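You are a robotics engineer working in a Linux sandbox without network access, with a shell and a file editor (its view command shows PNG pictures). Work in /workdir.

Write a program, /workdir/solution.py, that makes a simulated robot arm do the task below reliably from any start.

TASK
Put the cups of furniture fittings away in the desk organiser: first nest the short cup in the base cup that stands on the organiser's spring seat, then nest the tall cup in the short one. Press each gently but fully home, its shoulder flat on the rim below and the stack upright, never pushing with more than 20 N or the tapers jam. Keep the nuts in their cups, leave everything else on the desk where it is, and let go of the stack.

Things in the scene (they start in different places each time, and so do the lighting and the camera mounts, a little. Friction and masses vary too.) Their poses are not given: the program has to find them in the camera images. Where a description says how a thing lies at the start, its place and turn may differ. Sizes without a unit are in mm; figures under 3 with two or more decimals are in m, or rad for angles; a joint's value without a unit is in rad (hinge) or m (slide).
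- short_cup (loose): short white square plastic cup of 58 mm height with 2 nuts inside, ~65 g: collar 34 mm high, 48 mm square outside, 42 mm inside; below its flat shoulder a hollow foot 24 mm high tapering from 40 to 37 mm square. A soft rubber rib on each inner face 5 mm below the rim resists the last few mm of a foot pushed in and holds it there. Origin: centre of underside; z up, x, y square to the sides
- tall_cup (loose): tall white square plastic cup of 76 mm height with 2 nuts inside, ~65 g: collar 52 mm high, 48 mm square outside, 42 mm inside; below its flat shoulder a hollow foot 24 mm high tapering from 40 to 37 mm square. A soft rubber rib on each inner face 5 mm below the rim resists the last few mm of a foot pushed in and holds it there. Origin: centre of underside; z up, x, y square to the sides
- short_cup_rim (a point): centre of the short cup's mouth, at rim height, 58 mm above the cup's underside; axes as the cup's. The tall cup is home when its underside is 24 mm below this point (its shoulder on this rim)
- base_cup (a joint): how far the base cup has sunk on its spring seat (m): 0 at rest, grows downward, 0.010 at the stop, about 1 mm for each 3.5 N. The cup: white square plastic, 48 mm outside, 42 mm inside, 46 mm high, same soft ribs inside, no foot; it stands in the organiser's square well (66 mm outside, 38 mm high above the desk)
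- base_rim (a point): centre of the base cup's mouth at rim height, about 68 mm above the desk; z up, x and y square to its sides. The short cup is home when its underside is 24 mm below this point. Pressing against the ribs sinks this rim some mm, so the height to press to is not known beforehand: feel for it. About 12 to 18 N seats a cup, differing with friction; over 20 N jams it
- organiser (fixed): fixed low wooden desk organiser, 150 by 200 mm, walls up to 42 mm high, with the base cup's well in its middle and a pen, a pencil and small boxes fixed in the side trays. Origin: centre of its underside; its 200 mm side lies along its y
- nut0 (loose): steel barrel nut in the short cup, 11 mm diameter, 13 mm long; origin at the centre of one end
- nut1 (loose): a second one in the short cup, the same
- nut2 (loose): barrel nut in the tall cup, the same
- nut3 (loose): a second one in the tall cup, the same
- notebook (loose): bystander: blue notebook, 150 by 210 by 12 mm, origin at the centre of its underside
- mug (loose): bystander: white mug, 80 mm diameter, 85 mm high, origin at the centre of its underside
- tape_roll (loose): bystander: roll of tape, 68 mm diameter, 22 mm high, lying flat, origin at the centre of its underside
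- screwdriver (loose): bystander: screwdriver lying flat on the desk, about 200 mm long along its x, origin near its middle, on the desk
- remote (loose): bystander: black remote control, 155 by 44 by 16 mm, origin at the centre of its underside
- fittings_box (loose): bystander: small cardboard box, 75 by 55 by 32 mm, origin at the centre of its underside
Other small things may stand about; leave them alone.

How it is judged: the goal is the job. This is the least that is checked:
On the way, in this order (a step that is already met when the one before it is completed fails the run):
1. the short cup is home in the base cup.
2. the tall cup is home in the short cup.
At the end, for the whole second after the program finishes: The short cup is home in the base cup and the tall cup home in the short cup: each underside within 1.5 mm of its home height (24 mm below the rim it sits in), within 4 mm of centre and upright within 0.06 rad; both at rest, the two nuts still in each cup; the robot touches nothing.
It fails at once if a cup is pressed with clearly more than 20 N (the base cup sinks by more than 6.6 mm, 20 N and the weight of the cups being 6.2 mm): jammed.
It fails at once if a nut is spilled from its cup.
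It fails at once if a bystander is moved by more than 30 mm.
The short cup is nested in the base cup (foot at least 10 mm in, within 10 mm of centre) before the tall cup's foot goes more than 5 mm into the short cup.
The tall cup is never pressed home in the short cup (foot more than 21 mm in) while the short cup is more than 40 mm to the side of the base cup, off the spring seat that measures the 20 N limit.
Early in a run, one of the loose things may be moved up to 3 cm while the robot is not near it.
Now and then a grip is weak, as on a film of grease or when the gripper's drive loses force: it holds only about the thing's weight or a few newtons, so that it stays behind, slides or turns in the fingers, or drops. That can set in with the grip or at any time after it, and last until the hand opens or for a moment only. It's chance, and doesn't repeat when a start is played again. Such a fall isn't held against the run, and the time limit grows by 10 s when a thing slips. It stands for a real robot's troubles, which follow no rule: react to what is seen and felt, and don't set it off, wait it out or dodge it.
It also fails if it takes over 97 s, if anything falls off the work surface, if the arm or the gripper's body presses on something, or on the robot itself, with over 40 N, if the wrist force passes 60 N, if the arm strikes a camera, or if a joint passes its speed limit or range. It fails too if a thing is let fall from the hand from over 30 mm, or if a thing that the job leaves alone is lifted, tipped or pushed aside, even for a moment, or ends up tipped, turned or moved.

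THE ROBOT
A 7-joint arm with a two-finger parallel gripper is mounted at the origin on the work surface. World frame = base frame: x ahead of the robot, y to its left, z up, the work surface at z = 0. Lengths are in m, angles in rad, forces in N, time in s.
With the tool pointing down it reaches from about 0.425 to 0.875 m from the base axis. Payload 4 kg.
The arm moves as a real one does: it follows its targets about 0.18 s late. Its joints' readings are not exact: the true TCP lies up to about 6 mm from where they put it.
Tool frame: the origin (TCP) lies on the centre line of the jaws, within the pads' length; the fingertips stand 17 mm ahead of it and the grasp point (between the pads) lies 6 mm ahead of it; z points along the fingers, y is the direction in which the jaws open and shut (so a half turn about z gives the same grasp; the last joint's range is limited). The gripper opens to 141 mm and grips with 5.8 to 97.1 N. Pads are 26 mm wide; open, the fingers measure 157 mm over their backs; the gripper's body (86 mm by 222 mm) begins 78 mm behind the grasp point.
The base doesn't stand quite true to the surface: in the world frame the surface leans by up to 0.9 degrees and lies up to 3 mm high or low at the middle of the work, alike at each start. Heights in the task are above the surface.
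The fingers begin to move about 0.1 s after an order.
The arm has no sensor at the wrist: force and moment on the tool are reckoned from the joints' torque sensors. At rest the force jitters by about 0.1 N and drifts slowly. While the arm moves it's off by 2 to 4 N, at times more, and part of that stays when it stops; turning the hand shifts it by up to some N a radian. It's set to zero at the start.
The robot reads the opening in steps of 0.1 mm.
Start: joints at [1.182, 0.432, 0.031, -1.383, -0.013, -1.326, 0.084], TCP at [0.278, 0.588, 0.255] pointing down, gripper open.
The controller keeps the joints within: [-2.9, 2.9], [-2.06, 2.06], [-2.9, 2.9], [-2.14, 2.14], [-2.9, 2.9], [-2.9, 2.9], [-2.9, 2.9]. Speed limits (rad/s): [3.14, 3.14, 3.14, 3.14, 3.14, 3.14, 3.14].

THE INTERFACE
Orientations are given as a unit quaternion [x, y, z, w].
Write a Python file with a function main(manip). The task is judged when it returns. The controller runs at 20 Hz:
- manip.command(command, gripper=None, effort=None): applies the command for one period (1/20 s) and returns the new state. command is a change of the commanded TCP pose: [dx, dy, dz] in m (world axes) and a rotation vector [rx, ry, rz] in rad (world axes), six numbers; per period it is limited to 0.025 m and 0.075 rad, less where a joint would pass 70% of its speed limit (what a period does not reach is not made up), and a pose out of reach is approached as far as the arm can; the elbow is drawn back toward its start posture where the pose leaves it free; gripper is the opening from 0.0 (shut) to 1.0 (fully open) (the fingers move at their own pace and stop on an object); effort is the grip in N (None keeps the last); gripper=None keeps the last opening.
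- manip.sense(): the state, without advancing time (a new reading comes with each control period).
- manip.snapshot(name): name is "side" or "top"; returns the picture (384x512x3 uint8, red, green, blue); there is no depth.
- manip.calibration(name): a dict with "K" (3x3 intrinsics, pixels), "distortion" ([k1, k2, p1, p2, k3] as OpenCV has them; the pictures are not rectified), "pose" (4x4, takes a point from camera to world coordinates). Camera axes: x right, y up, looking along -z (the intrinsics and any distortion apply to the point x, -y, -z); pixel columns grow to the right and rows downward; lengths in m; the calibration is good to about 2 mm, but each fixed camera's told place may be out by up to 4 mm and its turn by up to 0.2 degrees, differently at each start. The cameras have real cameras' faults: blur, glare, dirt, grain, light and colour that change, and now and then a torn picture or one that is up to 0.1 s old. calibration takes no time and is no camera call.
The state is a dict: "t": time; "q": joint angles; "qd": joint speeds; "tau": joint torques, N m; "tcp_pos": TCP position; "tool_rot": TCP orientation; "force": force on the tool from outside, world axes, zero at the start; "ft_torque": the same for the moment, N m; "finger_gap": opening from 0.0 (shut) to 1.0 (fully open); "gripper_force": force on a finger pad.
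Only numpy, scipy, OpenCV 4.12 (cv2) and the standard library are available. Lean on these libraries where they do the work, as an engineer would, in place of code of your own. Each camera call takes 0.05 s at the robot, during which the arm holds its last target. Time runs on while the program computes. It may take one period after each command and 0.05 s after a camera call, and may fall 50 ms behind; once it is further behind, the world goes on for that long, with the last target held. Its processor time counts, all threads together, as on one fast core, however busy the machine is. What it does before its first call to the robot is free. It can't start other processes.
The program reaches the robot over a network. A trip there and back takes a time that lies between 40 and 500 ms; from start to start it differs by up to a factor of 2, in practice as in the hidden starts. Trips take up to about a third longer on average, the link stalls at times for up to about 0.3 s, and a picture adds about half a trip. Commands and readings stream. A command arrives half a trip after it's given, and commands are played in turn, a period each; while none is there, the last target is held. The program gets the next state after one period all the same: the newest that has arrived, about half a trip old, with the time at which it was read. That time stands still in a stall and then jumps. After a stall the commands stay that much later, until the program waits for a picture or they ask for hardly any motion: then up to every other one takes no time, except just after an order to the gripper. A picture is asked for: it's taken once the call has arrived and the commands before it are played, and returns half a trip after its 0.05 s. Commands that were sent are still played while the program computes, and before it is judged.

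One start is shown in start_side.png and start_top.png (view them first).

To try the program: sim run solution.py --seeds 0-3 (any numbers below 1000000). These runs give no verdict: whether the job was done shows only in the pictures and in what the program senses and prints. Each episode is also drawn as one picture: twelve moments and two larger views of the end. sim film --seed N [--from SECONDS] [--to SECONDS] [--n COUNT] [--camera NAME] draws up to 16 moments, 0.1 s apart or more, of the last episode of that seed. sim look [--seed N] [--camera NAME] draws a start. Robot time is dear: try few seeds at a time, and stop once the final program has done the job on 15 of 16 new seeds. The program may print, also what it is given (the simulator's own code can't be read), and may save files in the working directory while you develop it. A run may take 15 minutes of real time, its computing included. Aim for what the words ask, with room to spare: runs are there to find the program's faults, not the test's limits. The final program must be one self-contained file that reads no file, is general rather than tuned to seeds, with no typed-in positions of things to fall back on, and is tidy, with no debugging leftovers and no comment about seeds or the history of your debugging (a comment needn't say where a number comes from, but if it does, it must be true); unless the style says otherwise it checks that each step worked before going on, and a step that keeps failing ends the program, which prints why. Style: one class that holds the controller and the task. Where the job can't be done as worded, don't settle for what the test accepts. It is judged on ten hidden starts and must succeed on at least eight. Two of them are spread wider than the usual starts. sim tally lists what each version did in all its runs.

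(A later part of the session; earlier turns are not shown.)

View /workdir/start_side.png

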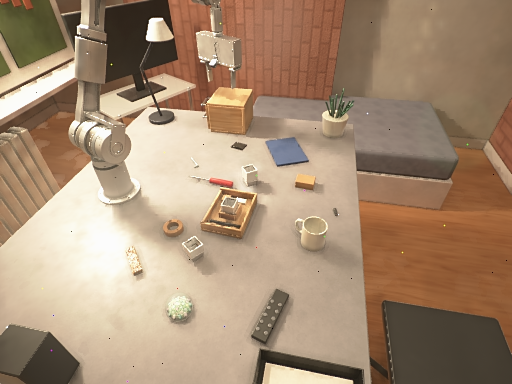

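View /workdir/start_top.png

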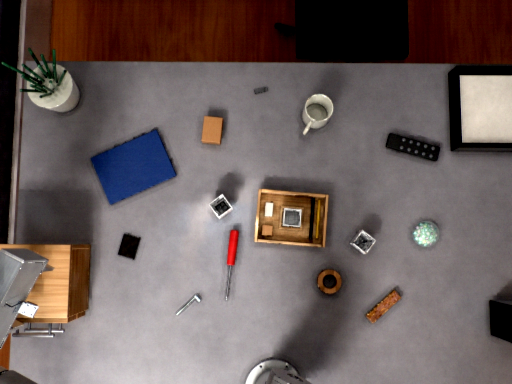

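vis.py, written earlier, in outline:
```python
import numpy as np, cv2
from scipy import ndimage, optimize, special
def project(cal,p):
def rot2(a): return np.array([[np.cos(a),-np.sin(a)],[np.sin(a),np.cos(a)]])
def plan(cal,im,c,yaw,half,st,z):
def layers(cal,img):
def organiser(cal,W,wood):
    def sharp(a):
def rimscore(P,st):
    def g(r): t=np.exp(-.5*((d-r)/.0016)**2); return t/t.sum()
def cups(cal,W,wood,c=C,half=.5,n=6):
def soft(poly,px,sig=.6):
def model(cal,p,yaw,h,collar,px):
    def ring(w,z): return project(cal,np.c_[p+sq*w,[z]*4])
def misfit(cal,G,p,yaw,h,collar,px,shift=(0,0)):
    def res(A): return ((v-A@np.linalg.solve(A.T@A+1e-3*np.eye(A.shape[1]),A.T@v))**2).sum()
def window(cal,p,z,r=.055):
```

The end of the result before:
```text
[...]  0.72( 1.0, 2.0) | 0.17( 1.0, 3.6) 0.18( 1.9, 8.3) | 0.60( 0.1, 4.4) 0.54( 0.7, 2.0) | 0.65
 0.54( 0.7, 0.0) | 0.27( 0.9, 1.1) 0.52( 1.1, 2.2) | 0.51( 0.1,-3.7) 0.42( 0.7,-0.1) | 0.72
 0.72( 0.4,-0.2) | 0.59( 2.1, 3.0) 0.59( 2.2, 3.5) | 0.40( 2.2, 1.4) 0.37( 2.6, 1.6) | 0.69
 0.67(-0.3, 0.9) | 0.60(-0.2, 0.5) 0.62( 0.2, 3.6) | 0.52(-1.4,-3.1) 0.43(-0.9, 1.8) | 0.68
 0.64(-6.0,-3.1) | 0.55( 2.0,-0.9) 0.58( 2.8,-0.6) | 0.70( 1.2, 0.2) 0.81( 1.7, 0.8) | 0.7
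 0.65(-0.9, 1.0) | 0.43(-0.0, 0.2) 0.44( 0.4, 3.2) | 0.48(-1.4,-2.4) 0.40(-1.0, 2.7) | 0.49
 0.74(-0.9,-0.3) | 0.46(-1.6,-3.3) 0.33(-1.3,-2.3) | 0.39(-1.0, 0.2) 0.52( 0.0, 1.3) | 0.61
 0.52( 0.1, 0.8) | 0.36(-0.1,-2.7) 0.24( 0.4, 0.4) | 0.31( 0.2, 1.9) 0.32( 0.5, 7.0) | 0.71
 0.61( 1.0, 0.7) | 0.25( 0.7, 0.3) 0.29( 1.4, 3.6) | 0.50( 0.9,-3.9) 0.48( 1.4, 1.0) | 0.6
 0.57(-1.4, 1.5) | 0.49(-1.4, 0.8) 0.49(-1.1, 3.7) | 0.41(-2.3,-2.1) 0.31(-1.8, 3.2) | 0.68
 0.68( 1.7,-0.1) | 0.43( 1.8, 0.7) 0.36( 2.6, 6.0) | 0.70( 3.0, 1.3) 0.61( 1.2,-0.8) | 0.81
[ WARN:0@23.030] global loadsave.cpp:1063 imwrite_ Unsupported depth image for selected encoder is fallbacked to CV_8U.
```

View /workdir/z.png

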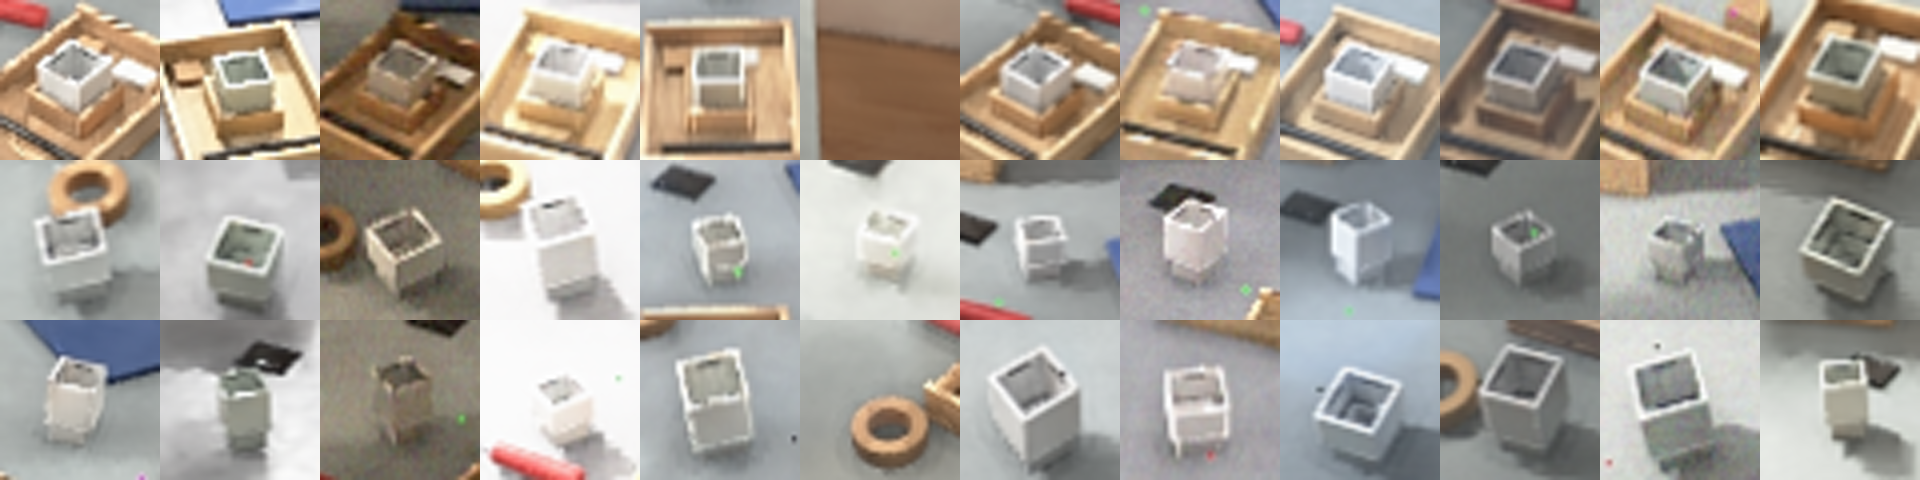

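```bash
cd /workdir; cat > vision.py <<'E'
import cv2
import numpy as np
from scipy import optimize
cv2.setNumThreads(1)
def rot2(a): return np.array([[np.cos(a),-np.sin(a)],[np.sin(a),np.cos(a)]])
from vis import project,plan,layers,atz,C
def rimscore(P,st,outer=.3):
    d=np.arange(-round(.034/st),round(.034/st)+1)*st
    def g(r): t=np.exp(-.5*((d-r)/.0016)**2); return t/t.sum()
    across=(g(.0225)-(1-outer)/2*(g(.017)+g(.012))-outer*g(.029)).astype(np.float32)
    along=np.clip((.019-abs(d))/st+.5,0,1).astype(np.float32); along/=along.sum()
    S=np.array([cv2.sepFilter2D(P,-1,*k) for x in (across,across[::-1].copy()) for k in ((x,along),(along,x))])
    return .6*S.min(0)+.4*S.mean(0)
def side_peak(sc,W,p,yaw,outer):
    best=None
    for a in yaw+np.radians([-6,0,6]):
        P,f=plan(sc,W,p,a,(.07,.07),.001,.067)
        S=(rimscore(P,.001,outer)/(P[35:-35,35:-35].std()+.01))[35:-35,35:-35]
        i,j=np.unravel_index(S.argmax(),S.shape)
        if best is None or S[i,j]>best[0]: best=S[i,j],f(i+35,j+35)
    return best
def tri(tc,sc,p,q):
    zs=np.arange(.02,.12,.0005); d=[np.linalg.norm(atz(tc,p,.067,z)-atz(sc,q,.067,z)) for z in zs]
    return zs[np.argmin(d)],min(d)
if __name__=='__main__':
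    import pickle,vis
    for k in range(12):
        x=pickle.load(open('data/p%d.pkl'%k,'rb')); tc,sc=x['cal']['top'],x['cal']['side']
        W,wood=layers(tc,np.median(x['top'],0)); c=[q for q in vis.cups(tc,W,wood,n=12) if q[3]<.12 and q[4]>.7][:3]
        im=np.mean(x['side'],0).astype(np.float32); Ws,_=layers(sc,im)
        for outer in (.3,):
          t=''
          for q in c:
            s,r=side_peak(sc,Ws,q[1],q[2],outer); h,e=tri(tc,sc,q[1],r); t+=' (%.2f %5.2f) s%.2f h%5.1f e%4.1f |'%(*q[1],s,h*1e3,e*1e3)
          print(k,t)
E
OPENBLAS_NUM_THREADS=1 python3 vision.py
```

```text
0  (0.42 -0.20) s1.02 h 54.0 e 5.6 | (0.65  0.23) s0.75 h 76.5 e 2.6 | (0.53  0.02) s0.87 h 65.5 e 5.0 |
1  (0.59 -0.17) s1.42 h 44.0 e 1.2 | (0.61  0.13) s1.21 h 58.5 e 2.3 | (0.40  0.26) s0.60 h 66.5 e 3.1 |
2  (0.50 -0.11) s1.71 h 53.0 e 2.1 | (0.59  0.11) s0.69 h 67.0 e 1.4 | (0.41  0.19) s1.06 h 78.0 e 3.4 |
3  (0.49 -0.16) s0.74 h 70.5 e 0.4 | (0.46  0.16) s0.85 h 58.0 e 1.3 | (0.62  0.08) s0.69 h 68.0 e 2.6 |
4  (0.48  0.25) s1.32 h 54.5 e 2.1 | (0.48 -0.24) s1.50 h 70.5 e 3.4 | (0.84  0.04) s0.37 h 88.5 e24.8 |
5  (0.47  0.21) s0.89 h 65.0 e 6.7 | (0.61 -0.01) s0.83 h 66.5 e 5.0 | (0.60 -0.29) s0.92 h 66.0 e 6.3 |
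6  (0.50  0.35) s1.38 h 57.0 e 0.8 | (0.52 -0.28) s1.21 h 67.5 e 2.7 | (0.44  0.07) s0.91 h 64.0 e 3.4 |
7  (0.45  0.28) s1.20 h 77.5 e 5.2 | (0.59  0.10) s0.65 h 69.5 e 3.3 | (0.57 -0.13) s1.49 h 58.0 e 4.1 |
8  (0.48  0.30) s0.81 h 74.5 e 1.2 | (0.44 -0.30) s1.67 h 51.0 e 0.6 | (0.55  0.02) s0.83 h 64.0 e 1.7 |
9  (0.50  0.21) s1.33 h 56.0 e 2.3 | (0.47 -0.08) s1.40 h 64.5 e 1.7 | (0.43 -0.27) s1.80 h 71.5 e 3.5 |
10  (0.68  0.03) s1.15 h 60.5 e 6.7 | (0.47  0.37) s0.72 h 54.0 e 8.7 | (0.44 -0.31) s1.26 h 66.5 e 6.0 |
11  (0.48 -0.15) s1.54 h 67.5 e 5.0 | (0.54 -0.35) s1.66 h 55.5 e 4.8 | (0.39  0.30) s1.34 h 81.0 e 6.1 |
```

```bash
cd /workdir; cat > exp1.py <<'E'
import sys; sys.path.insert(0,'/workdir')
import numpy as np, pickle, cv2
from scipy.spatial.transform import Rotation as Ro
E
sed -n '/^def project/,/^def soft/p' vis.py | head -n -1 >> exp1.py; sed -i '2a from scipy import optimize\ncv2.setNumThreads(1)' exp1.py
cat >> exp1.py <<'E'
def main(m):
    s=m.sense(); log=[]; pics=[]; cal={n:m.calibration(n) for n in('top','side')}
    W,wood=layers(cal['top'],m.snapshot('top')); _,c,a=organiser(cal['top'],W,wood)
    P,f=plan(cal['top'],W,c,a,(.05,.05),.001,.068); S=rimscore(P,.001)[35:-35,35:-35]; i,j=np.unravel_index(S.argmax(),S.shape); b=f(i+35,j+35)
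    a=(a+np.pi/4)%(np.pi/2)-np.pi/4
    print(b,a)
    st=dict(p=s['tcp_pos'].copy(),R=Ro.from_quat(s['tool_rot']),tag='',s=s)
    def step(p,R,g=None,e=None):
        s=m.command(np.r_[p-st['p'],(R*st['R'].inv()).as_rotvec()],g,e); st.update(p=p.copy(),R=R,s=s)
        log.append(dict(s,cp=p.copy(),cr=R.as_quat(),tag=st['tag'])); return s
    def down(y): return Ro.from_euler('z',y)*Ro.from_euler('x',np.pi)
    def go(p,y,T,tag,g=None,lin=False):
        st['tag']=tag; p0,R0=st['p'],st['R']; rv=(down(y)*R0.inv()).as_rotvec(); n=int(T*20)
        for k in range(1,n+1):
            u=k/n; u=u if lin else u*u*(3-2*u)
            step(p0+(np.array(p)-p0)*u,Ro.from_rotvec(rv*u)*R0,g)
    def wait(T,tag,g=None,e=None):
        st['tag']=tag
        for k in range(int(T*20)): step(st['p'],st['R'],g,e)
    def pic(): pics.append((m.snapshot('side'),m.snapshot('top')))
    y=a+np.pi/2
    go([*b,.2],y,3,'go',.55); go([*b,.12],y,1,'dn'); wait(.8,'w'); pic()
    go([*b,.070],y,1,'dn2'); wait(.8,'w'); wait(2,'close',0,5.8); pic(); wait(1,'open',.55)
    go([*b,.11],y,.7,'up'); y=a; go([*b,.11],y,1.7,'rot'); go([*b,.070],y,.8,'dn3'); wait(.8,'w'); wait(2,'close',0,5.8); wait(1,'open',.55)
    go([*b,.10],y,.7,'up'); wait(1.2,'shut',.037/.141,40); f0=st['s']['force'][2]; st['tag']='touch'
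    for k in range(120):
        s=step(st['p']-[0,0,.0003],st['R'])
        if s['force'][2]-f0>14: break
    wait(1,'hold'); pic()
    go(st['p']+[0,0,.009],y,1.5,'back',lin=True); wait(.7,'w')
    pickle.dump((log,pics,cal),open('/workdir/e1.pkl','wb'))
E
sim run exp1.py --seeds 0; cat > show.py <<'E'
import pickle,numpy as np,cv2,sys
from scipy.spatial.transform import Rotation as Ro
log,pics,cal=pickle.load(open('e1.pkl','rb'))
np.set_printoptions(precision=2,suppress=True,linewidth=200,floatmode='fixed')
for i,s in enumerate(log):
    if i%(2 if s['tag'] in('close','touch','back','hold') else 4)==0: print('%5.2f %-5s'%(s['t'],s['tag']),'z%.2f'%(s['tcp_pos'][2]*1e3),(s['tcp_pos']-s['cp'])*1e3,(Ro.from_quat(s['tool_rot'])*Ro.from_quat(s['cr']).inv()).as_rotvec()*57.3,s['force'],s['ft_torque'],'%.1f %.1f'%(s['finger_gap']*141,s['gripper_force']))
cv2.imwrite('z.png',np.vstack([np.hstack([cv2.resize(p[0][90:250,190:350],(512,512),interpolation=cv2.INTER_CUBIC) for p in pics]),np.hstack([p[1] for p in pics])])[...,::-1])
E
python3 show.py
```

View /workdir/z.png

```text
seed 0: ran (28.57 s)
  peaks (forces smoothed over 0.04 s; joint_speed as a share of its limit): {'wrist_N': 15.55, 'joint_speed': 0.41}
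  printed:
    [0.52842797 0.01999883] -0.43911634025544766
seed 0 drawn, picture: /workdir/pics/film_13_0.png
1 run
 0.19 go    z249.92 [-0.26  0.41 -0.16] [-0.02  0.01  0.00] [-0.10 -0.24 -0.73] [-0.03  0.03  0.01] 141.0 0.0
 0.39 go    z249.97 [-4.88 11.08  0.84] [-0.03 -0.00  0.02] [-0.27 -0.70 -0.58] [-0.13  0.06  0.03] 136.2 0.0
 0.59 go    z251.95 [-13.75  28.67   4.88] [ 0.06 -0.20  0.39] [-0.47  1.55 -1.88] [ 0.17  0.02 -0.02] 109.2 0.0
 0.79 go    z252.37 [-19.25  42.53   8.29] [ 0.24 -0.25  0.31] [-1.16  2.82 -0.74] [ 0.43  0.20 -0.05] 81.5 0.0
 0.99 go    z250.42 [-22.65  53.31  10.09] [ 0.30 -0.25  0.14] [-0.06  2.42 -0.94] [ 0.36 -0.01 -0.08] 77.6 0.0
 1.19 go    z247.16 [-26.13  62.22  11.16] [ 0.30 -0.26  0.16] [-0.96  2.54 -0.71] [ 0.41  0.13 -0.07] 77.5 0.0
 1.39 go    z243.18 [-28.76  68.67  11.91] [ 0.31 -0.26  0.23] [-1.27  2.69 -1.83] [ 0.40  0.14 -0.06] 77.5 0.0
 1.59 go    z238.70 [-30.33  72.52  12.39] [ 0.31 -0.27  0.32] [-1.23  2.51 -0.65] [ 0.41  0.21 -0.05] 77.5 0.0
 1.79 go    z233.86 [-30.85  73.77  12.55] [ 0.32 -0.27  0.30] [-0.74  2.26 -1.21] [ 0.33  0.10 -0.05] 77.5 0.0
 1.98 go    z229.09 [-31.37  74.78  12.64] [ 0.32 -0.27  0.29] [-0.24  2.53 -1.28] [ 0.42  0.02 -0.08] 77.5 0.0
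 2.19 go    z224.17 [-28.79  68.51  12.28] [ 0.35 -0.29  0.28] [-0.83  1.86 -1.18] [ 0.31  0.12 -0.05] 77.5 0.0
 2.39 go    z221.41 [-26.28  61.57  13.58] [ 0.48 -0.47  0.25] [-1.35  1.79 -1.51] [ 0.27  0.22 -0.01] 77.5 0.0
 2.59 go    z215.46 [-24.71  50.14  11.02] [ 0.39 -0.22  0.06] [-0.58  2.03 -0.96] [ 0.33  0.09 -0.06] 77.5 0.0
 2.79 go    z211.91 [-19.61  36.84  10.02] [ 0.39 -0.25 -0.12] [-1.16  1.96 -0.80] [ 0.30  0.20 -0.03] 77.5 0.0
 2.99 go    z209.19 [-13.68  22.06   8.83] [ 0.38 -0.27 -0.16] [-0.66  2.22 -1.08] [ 0.36  0.10 -0.06] 77.5 0.0
 3.18 dn    z207.26 [-5.58  6.63  7.84] [ 0.34 -0.30 -0.25] [-0.46  0.69 -1.20] [ 0.12  0.07 -0.02] 77.5 0.0
 3.39 dn    z205.18 [-0.74  1.58 17.68] [ 0.43 -0.25 -0.04] [-1.57  0.75  0.09] [0.14 0.29 0.01] 77.5 0.0
 3.59 dn    z198.01 [ 2.62  2.48 32.03] [ 0.45 -0.51  0.15] [-1.07  0.88  1.04] [0.16 0.23 0.00] 77.5 0.0
 3.79 dn    z177.96 [ 1.24  3.88 35.42] [ 0.35 -0.32  0.39] [-0.60 -0.10  0.61] [-0.00  0.15  0.02] 77.5 0.0
 3.99 dn    z154.71 [ 0.70  2.03 29.85] [ 0.27 -0.24  0.29] [-1.25  0.83  1.19] [0.17 0.29 0.01] 77.5 0.0
 4.19 w     z135.31 [ 0.42  1.10 15.31] [ 0.31 -0.21  0.13] [-0.69  1.12  0.26] [ 0.22  0.14 -0.03] 77.5 0.0
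 4.39 w     z126.71 [0.36 1.09 6.71] [ 0.38 -0.22  0.10] [-0.47  0.23 -0.37] [ 0.05  0.10 -0.00] 77.5 0.0
 4.59 w     z125.24 [0.43 1.42 5.24] [ 0.41 -0.22  0.06] [-0.30  0.17  0.13] [ 0.02  0.09 -0.00] 77.5 0.0
 4.79 w     z124.35 [0.23 1.12 4.35] [ 0.35 -0.13  0.07] [-0.58  0.26  0.12] [0.06 0.11 0.00] 77.5 0.0
 5.36 dn2   z125.14 [0.43 1.03 5.50] [ 0.35 -0.22  0.08] [-0.94  0.19 -0.88] [-0.01  0.13  0.02] 77.5 0.0
 5.56 dn2   z125.04 [ 0.49  1.05 12.85] [ 0.35 -0.25  0.08] [-0.81  0.04 -0.93] [-0.02  0.13  0.02] 77.5 0.0
 5.76 dn2   z121.97 [ 1.15  1.14 23.23] [ 0.41 -0.50  0.08] [-0.72  0.15  0.55] [0.03 0.16 0.02] 77.5 0.0
 5.96 dn2   z109.25 [ 0.83  0.89 25.17] [ 0.35 -0.39  0.07] [-0.23 -0.25  0.56] [-0.04  0.08  0.01] 77.5 0.0
 6.16 dn2   z94.02 [ 0.57  0.59 20.98] [ 0.28 -0.27  0.10] [-0.39  1.05 -0.03] [ 0.17  0.09 -0.03] 77.5 0.0
 6.36 w     z81.63 [ 0.39  0.86 11.63] [ 0.32 -0.23  0.09] [0.15 0.65 0.20] [ 0.13  0.02 -0.04] 77.5 0.0
 6.56 w     z76.22 [0.39 0.99 6.22] [ 0.34 -0.23  0.08] [-0.30  0.34  0.59] [ 0.10  0.10 -0.01] 77.5 0.0
 6.76 w     z75.46 [0.45 1.34 5.46] [ 0.40 -0.25  0.09] [-0.42  0.60  0.85] [ 0.12  0.12 -0.01] 77.5 0.0
 6.96 w     z75.13 [0.33 1.36 5.13] [ 0.40 -0.22  0.06] [-0.57  0.70  0.68] [ 0.13  0.14 -0.01] 77.5 0.0
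 7.16 close z74.89 [0.28 1.13 4.89] [ 0.36 -0.19  0.07] [-0.57  0.93  0.72] [ 0.18  0.14 -0.02] 77.5 0.0
 7.26 close z74.77 [0.24 1.07 4.77] [ 0.35 -0.18  0.07] [-0.54  0.95  0.56] [ 0.20  0.11 -0.03] 77.5 0.0
 7.36 close z74.65 [0.20 1.03 4.65] [ 0.34 -0.16  0.07] [-0.39  0.85  0.46] [ 0.17  0.11 -0.02] 73.6 0.0
 7.46 close z74.52 [0.16 1.01 4.52] [ 0.34 -0.15  0.07] [-0.42  0.81  0.55] [ 0.14  0.08 -0.02] 61.0 0.0
 7.56 close z74.41 [-0.06  1.05  4.41] [ 0.33 -0.11  0.10] [-2.02  0.86 -0.32] [ 0.12 -0.21  0.00] 48.3 6.7
 7.66 close z74.32 [-0.04  1.06  4.32] [ 0.33 -0.10  0.11] [-0.13  1.36  0.86] [0.19 0.02 0.04] 48.3 5.8
 7.76 close z74.29 [-0.04  1.05  4.29] [ 0.33 -0.10  0.11] [-0.19  1.41  0.67] [0.22 0.05 0.04] 48.3 5.8
 7.86 close z74.52 [-0.04  1.05  4.52] [ 0.33 -0.13  0.10] [-0.03  1.18 -0.90] [ 0.20 -0.02  0.05] 48.3 5.8
 7.96 close z74.55 [-0.04  1.06  4.55] [ 0.34 -0.15  0.09] [ 0.02  1.12 -2.33] [ 0.20 -0.00  0.05] 48.3 5.8
 8.06 close z74.58 [-0.05  1.06  4.58] [ 0.35 -0.17  0.09] [ 0.20  1.12 -3.77] [ 0.20 -0.02  0.06] 48.3 5.8
 8.16 close z74.62 [-0.04  1.06  4.62] [ 0.35 -0.17  0.08] [ 0.38  1.07 -5.13] [ 0.19 -0.07  0.07] 48.3 5.8
 8.26 close z74.65 [-0.04  1.05  4.65] [ 0.35 -0.18  0.08] [ 0.62  1.02 -6.41] [ 0.16 -0.08  0.07] 48.3 5.8
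 8.36 close z74.68 [-0.05  1.05  4.68] [ 0.35 -0.18  0.08] [ 0.51  0.85 -7.65] [ 0.14 -0.11  0.08] 48.3 5.8
 8.46 close z74.70 [-0.05  1.05  4.70] [ 0.35 -0.18  0.08] [ 0.61  0.96 -8.79] [ 0.14 -0.11  0.08] 48.3 5.8
 8.56 close z74.74 [-0.03  1.05  4.74] [ 0.35 -0.18  0.07] [ 0.66  0.95 -9.78] [ 0.13 -0.12  0.09] 48.3 5.8
 8.66 close z74.75 [-0.05  1.06  4.75] [ 0.35 -0.18  0.08] [  0.52   0.81 -11.01] [ 0.12 -0.11  0.09] 48.3 5.8
 8.76 close z74.79 [-0.03  1.05  4.79] [ 0.35 -0.18  0.07] [  0.61   0.86 -11.85] [ 0.11 -0.13  0.09] 48.3 5.8
 8.86 close z74.81 [-0.03  1.05  4.81] [ 0.35 -0.18  0.07] [  0.61   0.71 -12.86] [ 0.11 -0.12  0.08] 48.3 5.8
 8.96 close z74.97 [-0.02  1.05  4.97] [ 0.35 -0.19  0.07] [ -0.15   0.75 -11.67] [0.10 0.04 0.09] 48.3 5.8
 9.06 close z75.14 [-0.02  1.04  5.14] [ 0.35 -0.19  0.07] [ -0.41   0.74 -11.87] [0.08 0.06 0.09] 48.3 5.8
 9.45 open  z75.34 [-0.02  1.05  5.34] [ 0.35 -0.17  0.08] [ -0.38   0.75 -11.99] [0.09 0.07 0.08] 48.3 5.8
 9.71 open  z76.07 [0.02 0.85 6.07] [ 0.32 -0.15 -0.01] [-0.77  1.08  0.74] [ 0.12  0.11 -0.03] 49.9 0.0
 9.92 open  z76.76 [1.84 0.74 6.76] [ 0.35 -0.49  0.00] [-0.81  0.25 -0.26] [0.02 0.14 0.01] 74.8 0.0
10.12 open  z76.66 [1.96 1.12 6.66] [ 0.38 -0.50  0.03] [-0.59 -0.01 -0.29] [-0.00  0.14  0.02] 77.5 0.0
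10.32 open  z76.61 [2.06 1.18 6.61] [ 0.38 -0.49  0.07] [-0.70 -0.18 -0.30] [-0.03  0.12  0.02] 77.5 0.0
10.52 up    z76.29 [1.42 1.14 5.71] [ 0.37 -0.41  0.10] [-0.29  0.38 -0.33] [ 0.04  0.07 -0.01] 77.5 0.0
10.72 up    z76.07 [ 0.72  1.06 -5.59] [ 0.36 -0.30  0.09] [0.34 0.27 0.27] [ 0.05 -0.01 -0.02] 77.5 0.0
10.92 up    z79.92 [ -2.97   0.55 -18.42] [0.29 0.22 0.07] [ 0.03  0.76 -2.26] [ 0.08 -0.07 -0.05] 77.5 0.0
11.12 up    z96.50 [ -0.39   0.72 -12.92] [ 0.34 -0.13  0.06] [-1.32 -0.18 -3.16] [-0.14  0.11  0.05] 77.5 0.0
11.32 rot   z110.71 [0.42 0.63 0.71] [ 0.35 -0.26  2.02] [-1.52 -0.15 -3.02] [-0.13  0.15  0.05] 77.5 0.0
11.52 rot   z114.68 [0.48 1.25 4.68] [ 0.33 -0.26  8.89] [-1.16  0.05 -3.24] [-0.12  0.10  0.04] 77.5 0.0
11.71 rot   z116.53 [0.79 1.51 6.53] [ 0.22 -0.44 15.88] [ 0.18 -0.04 -2.76] [-0.11 -0.11 -0.00] 77.5 0.0
11.92 rot   z118.14 [1.20 1.68 8.14] [ 0.16 -0.67 19.87] [ 1.95 -0.13 -2.75] [-0.12 -0.37 -0.08] 77.5 0.0
12.12 rot   z118.15 [1.10 1.78 8.15] [ 0.07 -0.70 21.80] [ 2.32 -1.00 -2.41] [-0.28 -0.40 -0.09] 77.5 0.0
12.32 rot   z118.10 [1.09 1.88 8.10] [-0.02 -0.70 21.23] [ 2.29 -1.15 -2.39] [-0.30 -0.38 -0.11] 77.5 0.0
12.52 rot   z118.03 [1.06 1.96 8.03] [-0.10 -0.68 17.96] [ 4.11 -3.20 -2.61] [-0.66 -0.66 -0.23] 77.5 0.0
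12.72 rot   z117.98 [1.05 2.06 7.98] [-0.15 -0.65 12.59] [ 3.83 -4.10 -2.62] [-0.81 -0.61 -0.26] 77.5 0.0
12.92 dn3   z117.97 [1.07 2.10 8.42] [-0.17 -0.62  5.02] [ 3.71 -5.87 -2.14] [-1.08 -0.60 -0.33] 77.5 0.0
13.12 dn3   z117.91 [ 1.10  1.79 17.19] [-0.15 -0.61  0.70] [ 4.04 -5.94 -1.56] [-1.06 -0.64 -0.34] 77.5 0.0
13.32 dn3   z112.04 [ 2.60  1.83 25.77] [-0.17 -0.64  0.08] [ 3.30 -6.55  1.19] [-1.09 -0.58 -0.33] 77.5 0.0
13.52 dn3   z97.60 [ 1.12  1.33 23.91] [-0.22 -0.42  0.04] [ 2.60 -4.97  1.39] [-0.82 -0.50 -0.26] 77.5 0.0
13.72 w     z83.65 [ 0.51  1.04 13.65] [-0.24 -0.34  0.05] [ 3.74 -6.08  0.25] [-1.03 -0.69 -0.33] 77.5 0.0
13.92 w     z76.56 [0.36 0.96 6.56] [-0.25 -0.33  0.06] [ 3.44 -5.41  0.82] [-0.89 -0.65 -0.30] 77.5 0.0
14.12 w     z74.76 [0.26 0.92 4.76] [-0.27 -0.27  0.07] [ 3.44 -5.29  1.13] [-0.84 -0.63 -0.28] 77.5 0.0
14.32 w     z73.46 [-0.18  0.84  3.46] [-0.31 -0.15  0.08] [ 3.25 -5.11  0.94] [-0.85 -0.62 -0.28] 77.5 0.0
14.51 close z74.38 [0.15 0.92 4.38] [-0.28 -0.25  0.08] [ 3.23 -5.41  0.44] [-0.93 -0.58 -0.29] 77.5 0.0
14.62 close z74.85 [0.29 0.97 4.85] [-0.26 -0.30  0.08] [ 3.11 -5.71 -0.14] [-0.99 -0.54 -0.30] 77.5 0.0
14.72 close z75.12 [0.36 1.00 5.12] [-0.25 -0.32  0.08] [ 3.08 -5.66 -0.44] [-0.98 -0.52 -0.28] 75.2 0.0
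14.82 close z75.27 [0.40 1.03 5.27] [-0.24 -0.34  0.08] [ 3.05 -5.69 -0.67] [-1.00 -0.53 -0.29] 63.2 0.0
14.92 close z75.34 [0.43 1.02 5.34] [-0.24 -0.35  0.08] [ 2.90 -6.28 -0.54] [-0.88 -0.59 -0.29] 49.3 0.9
15.02 close z75.38 [0.62 1.41 5.38] [-0.22 -0.37  0.20] [ 3.51 -5.07 -1.35] [-0.92 -0.61 -0.28] 48.3 5.8
15.12 close z75.39 [0.63 1.41 5.39] [-0.22 -0.37  0.19] [ 3.53 -4.77 -1.08] [-0.82 -0.60 -0.27] 48.3 5.8
15.22 close z75.39 [0.63 1.39 5.39] [-0.22 -0.37  0.19] [ 3.64 -4.58 -1.10] [-0.79 -0.62 -0.28] 48.3 5.8
15.32 close z75.39 [0.63 1.38 5.39] [-0.22 -0.38  0.19] [ 3.80 -4.49 -1.01] [-0.76 -0.65 -0.28] 48.3 5.8
15.42 close z75.40 [0.62 1.38 5.40] [-0.22 -0.37  0.19] [ 3.59 -4.30 -1.13] [-0.71 -0.66 -0.27] 48.3 5.8
15.52 close z75.40 [0.63 1.38 5.40] [-0.22 -0.37  0.19] [ 3.82 -4.24 -1.09] [-0.68 -0.68 -0.27] 48.3 5.8
15.62 close z75.41 [0.62 1.35 5.41] [-0.22 -0.37  0.19] [ 4.07 -4.01 -1.01] [-0.64 -0.72 -0.27] 48.3 5.8
15.72 close z75.42 [0.63 1.35 5.42] [-0.22 -0.38  0.19] [ 4.21 -3.74 -1.11] [-0.61 -0.75 -0.27] 48.3 5.8
15.82 close z75.41 [0.62 1.35 5.41] [-0.22 -0.37  0.17] [ 4.17 -3.68 -1.02] [-0.55 -0.76 -0.24] 48.3 5.8
15.92 close z75.42 [0.63 1.34 5.42] [-0.22 -0.37  0.15] [ 4.20 -3.51 -1.06] [-0.52 -0.77 -0.21] 48.3 5.8
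16.02 close z75.42 [0.62 1.33 5.42] [-0.22 -0.37  0.14] [ 4.34 -3.23 -1.02] [-0.47 -0.81 -0.20] 48.3 5.8
16.12 close z75.42 [0.61 1.34 5.42] [-0.22 -0.37  0.13] [ 4.42 -3.10 -1.02] [-0.44 -0.81 -0.19] 48.3 5.8
16.22 close z75.42 [0.61 1.32 5.42] [-0.22 -0.37  0.12] [ 4.45 -2.96 -0.84] [-0.39 -0.82 -0.18] 48.3 5.8
16.32 close z75.42 [0.61 1.32 5.42] [-0.22 -0.37  0.11] [ 4.42 -2.78 -0.84] [-0.37 -0.84 -0.16] 48.3 5.8
16.40 close z75.43 [0.62 1.31 5.43] [-0.23 -0.37  0.11] [ 4.49 -2.78 -0.84] [-0.34 -0.85 -0.16] 48.3 5.8
16.52 open  z75.43 [0.61 1.31 5.43] [-0.22 -0.37  0.10] [ 4.63 -2.51 -0.60] [-0.31 -0.88 -0.16] 48.3 5.8
16.72 open  z75.42 [0.61 1.29 5.42] [-0.22 -0.37  0.10] [ 4.83 -2.14 -0.58] [-0.23 -0.92 -0.15] 48.3 5.8
16.92 open  z75.11 [-0.32 -2.09  5.11] [-0.33 -0.26 -0.20] [ 3.82 -4.85 -0.84] [-0.86 -0.65 -0.28] 68.4 0.0
17.12 open  z75.27 [ 0.08 -1.96  5.27] [-0.28 -0.30 -0.22] [ 3.64 -5.36 -0.80] [-0.94 -0.61 -0.29] 77.4 0.0
17.32 open  z75.34 [0.09 0.57 5.34] [-0.25 -0.30  0.03] [ 3.54 -6.86 -1.17] [-1.20 -0.58 -0.33] 77.5 0.0
17.52 up    z75.36 [0.22 3.75 4.92] [-0.24 -0.34  0.37] [ 3.13 -8.55 -1.48] [-1.54 -0.51 -0.39] 77.5 0.0
17.71 up    z75.38 [ 0.32  2.29 -3.37] [-0.25 -0.34  0.22] [ 2.67 -6.89 -2.16] [-1.24 -0.43 -0.32] 77.5 0.0
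17.92 up    z77.88 [ -0.22   1.11 -13.38] [-0.25 -0.34  0.10] [ 3.38 -5.77 -3.04] [-1.08 -0.51 -0.30] 77.5 0.0
18.12 up    z87.65 [ -1.51   0.67 -11.91] [-0.26 -0.17  0.06] [ 3.99 -5.62 -2.56] [-1.06 -0.62 -0.32] 77.5 0.0
18.32 shut  z99.55 [ 0.32  0.92 -0.45] [-0.24 -0.38  0.07] [ 3.63 -6.82 -2.80] [-1.26 -0.54 -0.34] 77.5 0.0
18.52 shut  z104.60 [0.42 1.00 4.60] [-0.24 -0.37  0.07] [ 3.86 -6.82 -2.07] [-1.24 -0.61 -0.35] 70.8 0.0
18.72 shut  z105.20 [0.40 1.03 5.20] [-0.24 -0.35  0.08] [ 3.63 -6.65 -2.27] [-1.22 -0.58 -0.35] 43.4 0.0
18.92 shut  z105.50 [0.76 1.07 5.50] [-0.24 -0.38  0.08] [ 3.66 -6.72 -2.35] [-1.25 -0.59 -0.35] 37.1 0.0
19.12 shut  z105.76 [1.11 1.13 5.76] [-0.23 -0.41  0.08] [ 3.78 -6.71 -2.15] [-1.24 -0.58 -0.35] 37.0 0.0
19.32 shut  z105.98 [1.45 1.18 5.98] [-0.23 -0.44  0.08] [ 3.47 -6.64 -2.32] [-1.23 -0.53 -0.35] 37.0 0.0
19.42 touch z106.08 [1.60 1.21 6.38] [-0.23 -0.45  0.08] [ 3.36 -6.77 -2.17] [-1.24 -0.51 -0.34] 37.0 0.0
19.52 touch z106.05 [1.51 1.20 6.95] [-0.23 -0.44  0.08] [ 3.60 -6.56 -1.98] [-1.21 -0.56 -0.34] 37.0 0.0
19.62 touch z105.78 [1.05 1.13 7.28] [-0.23 -0.40  0.08] [ 4.23 -6.22 -1.49] [-1.12 -0.68 -0.34] 37.0 0.0
19.72 touch z105.38 [0.53 1.07 7.48] [-0.24 -0.34  0.08] [ 4.28 -6.17 -0.87] [-1.09 -0.73 -0.35] 37.0 0.0
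19.81 touch z104.99 [0.05 1.01 7.69] [-0.24 -0.28  0.08] [ 4.44 -6.13 -0.67] [-1.09 -0.75 -0.35] 37.0 0.0
19.92 touch z104.57 [0.26 1.04 7.87] [-0.23 -0.34  0.08] [ 4.47 -6.15 -0.39] [-1.07 -0.76 -0.35] 37.0 0.0
20.02 touch z104.21 [0.42 1.05 8.11] [-0.23 -0.39  0.08] [ 4.20 -5.92 -0.22] [-1.03 -0.73 -0.34] 37.0 0.0
20.12 touch z103.86 [0.55 1.08 8.36] [-0.22 -0.43  0.08] [ 3.98 -5.71  0.12] [-0.98 -0.72 -0.33] 37.0 0.0
20.22 touch z103.53 [0.67 1.09 8.63] [-0.21 -0.47  0.08] [ 4.02 -5.85  0.22] [-0.99 -0.72 -0.34] 37.0 0.0
20.32 touch z103.20 [0.77 1.11 8.90] [-0.20 -0.50  0.08] [ 4.04 -5.94  0.45] [-1.00 -0.72 -0.33] 37.0 0.0
20.41 touch z102.41 [0.76 1.11 8.71] [-0.21 -0.48  0.08] [ 3.94 -5.97  0.46] [-1.04 -0.73 -0.34] 37.0 0.0
20.52 touch z101.26 [0.61 1.09 8.16] [-0.22 -0.43  0.08] [ 4.54 -6.08  0.52] [-1.02 -0.82 -0.36] 37.0 0.0
20.61 touch z100.38 [0.53 1.06 7.88] [-0.23 -0.40  0.08] [ 4.76 -5.91  0.66] [-1.00 -0.86 -0.36] 37.0 0.0
20.72 touch z99.48 [0.48 1.05 7.58] [-0.24 -0.37  0.08] [ 4.94 -5.76  0.68] [-0.97 -0.89 -0.36] 37.0 0.0
20.82 touch z98.75 [0.45 1.03 7.45] [-0.24 -0.36  0.08] [ 4.69 -5.79  1.00] [-0.96 -0.85 -0.35] 37.0 0.0
20.92 touch z98.09 [0.43 1.03 7.39] [-0.24 -0.35  0.08] [ 4.33 -5.70  0.76] [-0.98 -0.82 -0.34] 37.0 0.0
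21.02 touch z97.47 [0.43 1.04 7.37] [-0.24 -0.35  0.08] [ 4.38 -5.62  1.03] [-0.94 -0.81 -0.35] 37.0 0.0
21.12 touch z96.87 [0.43 1.03 7.37] [-0.24 -0.35  0.08] [ 4.24 -5.67  0.87] [-0.96 -0.79 -0.34] 37.0 0.0
21.22 touch z96.26 [0.44 1.04 7.36] [-0.24 -0.35  0.08] [ 4.48 -5.74  1.34] [-0.93 -0.81 -0.33] 37.0 0.0
21.32 touch z95.66 [0.43 1.03 7.36] [-0.24 -0.35  0.08] [ 4.04 -5.29  1.02] [-0.88 -0.76 -0.32] 37.0 0.0
21.42 touch z95.06 [0.42 1.03 7.36] [-0.24 -0.35  0.08] [ 4.24 -5.36  1.48] [-0.87 -0.81 -0.33] 37.0 0.0
21.52 touch z94.46 [0.42 1.02 7.36] [-0.24 -0.35  0.08] [ 4.22 -5.25  1.30] [-0.85 -0.78 -0.31] 37.0 0.0
21.62 touch z93.87 [0.43 1.03 7.37] [-0.24 -0.35  0.08] [ 4.22 -5.26  0.96] [-0.88 -0.77 -0.32] 37.0 0.0
21.72 touch z93.27 [0.43 1.04 7.37] [-0.24 -0.35  0.08] [ 4.40 -5.24  0.84] [-0.87 -0.77 -0.31] 37.0 0.0
21.82 touch z92.67 [0.44 1.03 7.37] [-0.24 -0.35  0.08] [ 4.49 -4.90  0.98] [-0.81 -0.82 -0.32] 37.0 0.0
21.91 touch z92.12 [0.43 1.04 7.42] [-0.24 -0.35  0.08] [ 4.35 -5.15  1.14] [-0.84 -0.81 -0.32] 37.0 0.0
22.02 touch z91.46 [0.42 1.03 7.36] [-0.24 -0.35  0.08] [ 4.25 -5.05  1.04] [-0.82 -0.77 -0.31] 37.0 0.0
22.12 touch z90.87 [0.43 1.03 7.37] [-0.24 -0.35  0.08] [ 4.20 -5.08  1.10] [-0.82 -0.76 -0.31] 37.0 0.0
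22.22 touch z90.26 [0.42 1.02 7.36] [-0.24 -0.35  0.08] [ 4.15 -5.00  1.03] [-0.81 -0.75 -0.30] 37.0 0.0
22.32 touch z89.67 [0.42 1.02 7.37] [-0.24 -0.35  0.08] [ 4.05 -4.89  1.08] [-0.82 -0.76 -0.30] 37.0 0.0
22.42 touch z89.06 [0.42 1.03 7.36] [-0.24 -0.35  0.08] [ 4.12 -4.79  1.07] [-0.79 -0.75 -0.29] 37.0 0.0
22.52 touch z88.47 [0.43 1.03 7.37] [-0.24 -0.35  0.08] [ 4.13 -4.59  1.10] [-0.78 -0.77 -0.30] 37.0 0.0
22.62 touch z87.86 [0.42 1.03 7.36] [-0.24 -0.35  0.08] [ 4.15 -4.95  0.97] [-0.82 -0.76 -0.30] 37.0 0.0
22.72 touch z87.28 [0.43 1.03 7.38] [-0.24 -0.35  0.08] [ 4.17 -5.13  1.13] [-0.84 -0.74 -0.30] 37.0 0.2
22.82 touch z86.86 [0.44 1.03 7.56] [-0.24 -0.35  0.08] [ 4.12 -4.60  2.51] [-0.74 -0.73 -0.30] 37.0 0.9
22.92 touch z86.45 [0.44 1.05 7.75] [-0.24 -0.34  0.08] [ 3.95 -4.69  4.09] [-0.69 -0.73 -0.30] 37.0 1.6
23.02 touch z86.01 [0.46 1.04 7.91] [-0.24 -0.34  0.09] [ 3.88 -4.90  5.86] [-0.69 -0.74 -0.30] 37.0 2.3
23.12 touch z85.52 [0.46 1.04 8.02] [-0.24 -0.33  0.10] [ 3.82 -5.05  7.30] [-0.69 -0.72 -0.31] 37.0 3.1
23.22 touch z85.12 [0.47 1.05 8.22] [-0.24 -0.33  0.11] [ 3.54 -4.67  8.57] [-0.60 -0.71 -0.29] 37.0 3.8
23.32 touch z84.77 [0.49 1.05 8.47] [-0.25 -0.32  0.11] [ 3.56 -4.58  9.79] [-0.56 -0.71 -0.30] 37.0 4.4
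23.42 touch z84.36 [0.50 1.08 8.66] [-0.24 -0.32  0.12] [ 2.97 -4.56 11.08] [-0.53 -0.60 -0.29] 37.0 5.1
23.52 hold  z83.96 [0.51 1.06 8.56] [-0.24 -0.32  0.12] [ 2.52 -4.40 12.55] [-0.48 -0.52 -0.28] 37.0 5.8
23.62 hold  z83.55 [0.54 1.08 8.15] [-0.24 -0.32  0.13] [ 2.12 -4.74 13.61] [-0.50 -0.44 -0.28] 37.0 6.4
23.72 hold  z83.16 [0.55 1.07 7.76] [-0.24 -0.32  0.14] [ 1.68 -4.74 15.11] [-0.48 -0.34 -0.27] 37.0 7.1
23.81 hold  z82.96 [0.55 1.08 7.56] [-0.24 -0.32  0.13] [ 1.46 -4.79 15.74] [-0.47 -0.29 -0.27] 37.0 7.4
23.92 hold  z82.89 [0.56 1.08 7.49] [-0.24 -0.32  0.13] [ 1.40 -4.86 15.89] [-0.46 -0.28 -0.27] 37.0 7.5
24.02 hold  z82.84 [0.55 1.08 7.44] [-0.24 -0.32  0.13] [ 1.31 -4.73 15.87] [-0.46 -0.28 -0.27] 37.0 7.6
24.06 hold  z82.84 [0.56 1.08 7.44] [-0.24 -0.32  0.13] [ 1.41 -4.87 15.92] [-0.47 -0.27 -0.27] 37.0 7.6
24.06 hold  z82.84 [0.56 1.08 7.44] [-0.24 -0.32  0.13] [ 1.41 -4.87 15.92] [-0.47 -0.27 -0.27] 37.0 7.6
24.32 hold  z82.79 [0.57 1.08 7.39] [-0.25 -0.32  0.13] [ 1.45 -4.79 16.09] [-0.47 -0.28 -0.28] 37.0 7.7
24.42 hold  z82.78 [0.57 1.09 7.38] [-0.24 -0.32  0.13] [ 1.44 -4.85 16.22] [-0.48 -0.28 -0.27] 37.0 7.7
24.88 back  z82.70 [0.57 1.09 7.00] [-0.25 -0.31  0.13] [ 1.40 -4.73 16.61] [-0.43 -0.26 -0.26] 37.0 7.8
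24.98 back  z82.69 [0.57 1.09 6.39] [-0.25 -0.31  0.13] [ 1.34 -4.73 16.59] [-0.44 -0.26 -0.27] 37.0 7.8
25.08 back  z82.69 [0.56 1.08 5.79] [-0.25 -0.31  0.13] [ 1.18 -4.64 16.42] [-0.45 -0.25 -0.26] 37.0 7.8
25.18 back  z82.69 [0.57 1.08 5.19] [-0.25 -0.30  0.14] [ 1.13 -4.72 16.55] [-0.44 -0.21 -0.27] 37.0 7.9
25.28 back  z82.68 [0.59 1.09 4.58] [-0.26 -0.30  0.14] [ 1.00 -4.80 16.66] [-0.43 -0.18 -0.26] 37.0 7.9
25.38 back  z82.70 [0.57 1.08 4.00] [-0.26 -0.30  0.13] [ 1.61 -4.63 16.41] [-0.41 -0.31 -0.26] 37.0 7.9
25.48 back  z82.72 [0.53 1.08 3.42] [-0.27 -0.28  0.13] [ 2.57 -4.51 16.49] [-0.40 -0.56 -0.29] 37.0 7.8
25.58 back  z82.76 [0.53 1.08 2.86] [-0.28 -0.27  0.13] [ 3.38 -4.46 16.26] [-0.39 -0.72 -0.30] 37.0 7.8
25.68 back  z82.83 [0.51 1.08 2.33] [-0.28 -0.27  0.13] [ 3.25 -4.49 15.80] [-0.40 -0.72 -0.31] 37.0 7.6
25.78 back  z83.14 [0.51 1.07 2.04] [-0.28 -0.29  0.13] [ 3.35 -4.48 14.98] [-0.44 -0.69 -0.30] 37.0 7.1
25.88 back  z83.45 [0.50 1.07 1.75] [-0.28 -0.31  0.13] [ 3.23 -4.62 13.58] [-0.47 -0.67 -0.30] 37.0 6.6
25.98 back  z83.74 [0.50 1.07 1.44] [-0.27 -0.32  0.12] [ 3.36 -4.71 12.69] [-0.52 -0.69 -0.30] 37.0 6.1
26.08 back  z84.13 [0.48 1.05 1.23] [-0.28 -0.32  0.12] [ 3.75 -4.67 11.09] [-0.54 -0.78 -0.31] 37.0 5.4
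26.18 back  z84.51 [0.46 1.05 1.01] [-0.28 -0.32  0.12] [ 4.23 -4.91  9.52] [-0.62 -0.85 -0.33] 37.0 4.8
26.28 back  z84.90 [0.43 1.05 0.80] [-0.28 -0.31  0.06] [ 4.47 -4.93  7.70] [-0.67 -0.90 -0.32] 37.0 4.2
26.48 w     z85.65 [0.36 1.06 1.25] [-0.28 -0.30 -0.06] [ 5.01 -5.44  4.90] [-0.81 -0.99 -0.32] 37.0 2.9
26.68 w     z86.64 [0.20 1.06 2.24] [-0.27 -0.28 -0.27] [ 5.93 -5.62  0.91] [-0.95 -1.18 -0.35] 37.0 1.2
26.88 w     z87.68 [-1.55  0.69  3.28] [-0.28 -0.07 -0.09] [ 3.92 -6.66 -1.67] [-1.19 -0.67 -0.36] 37.0 0.0
```

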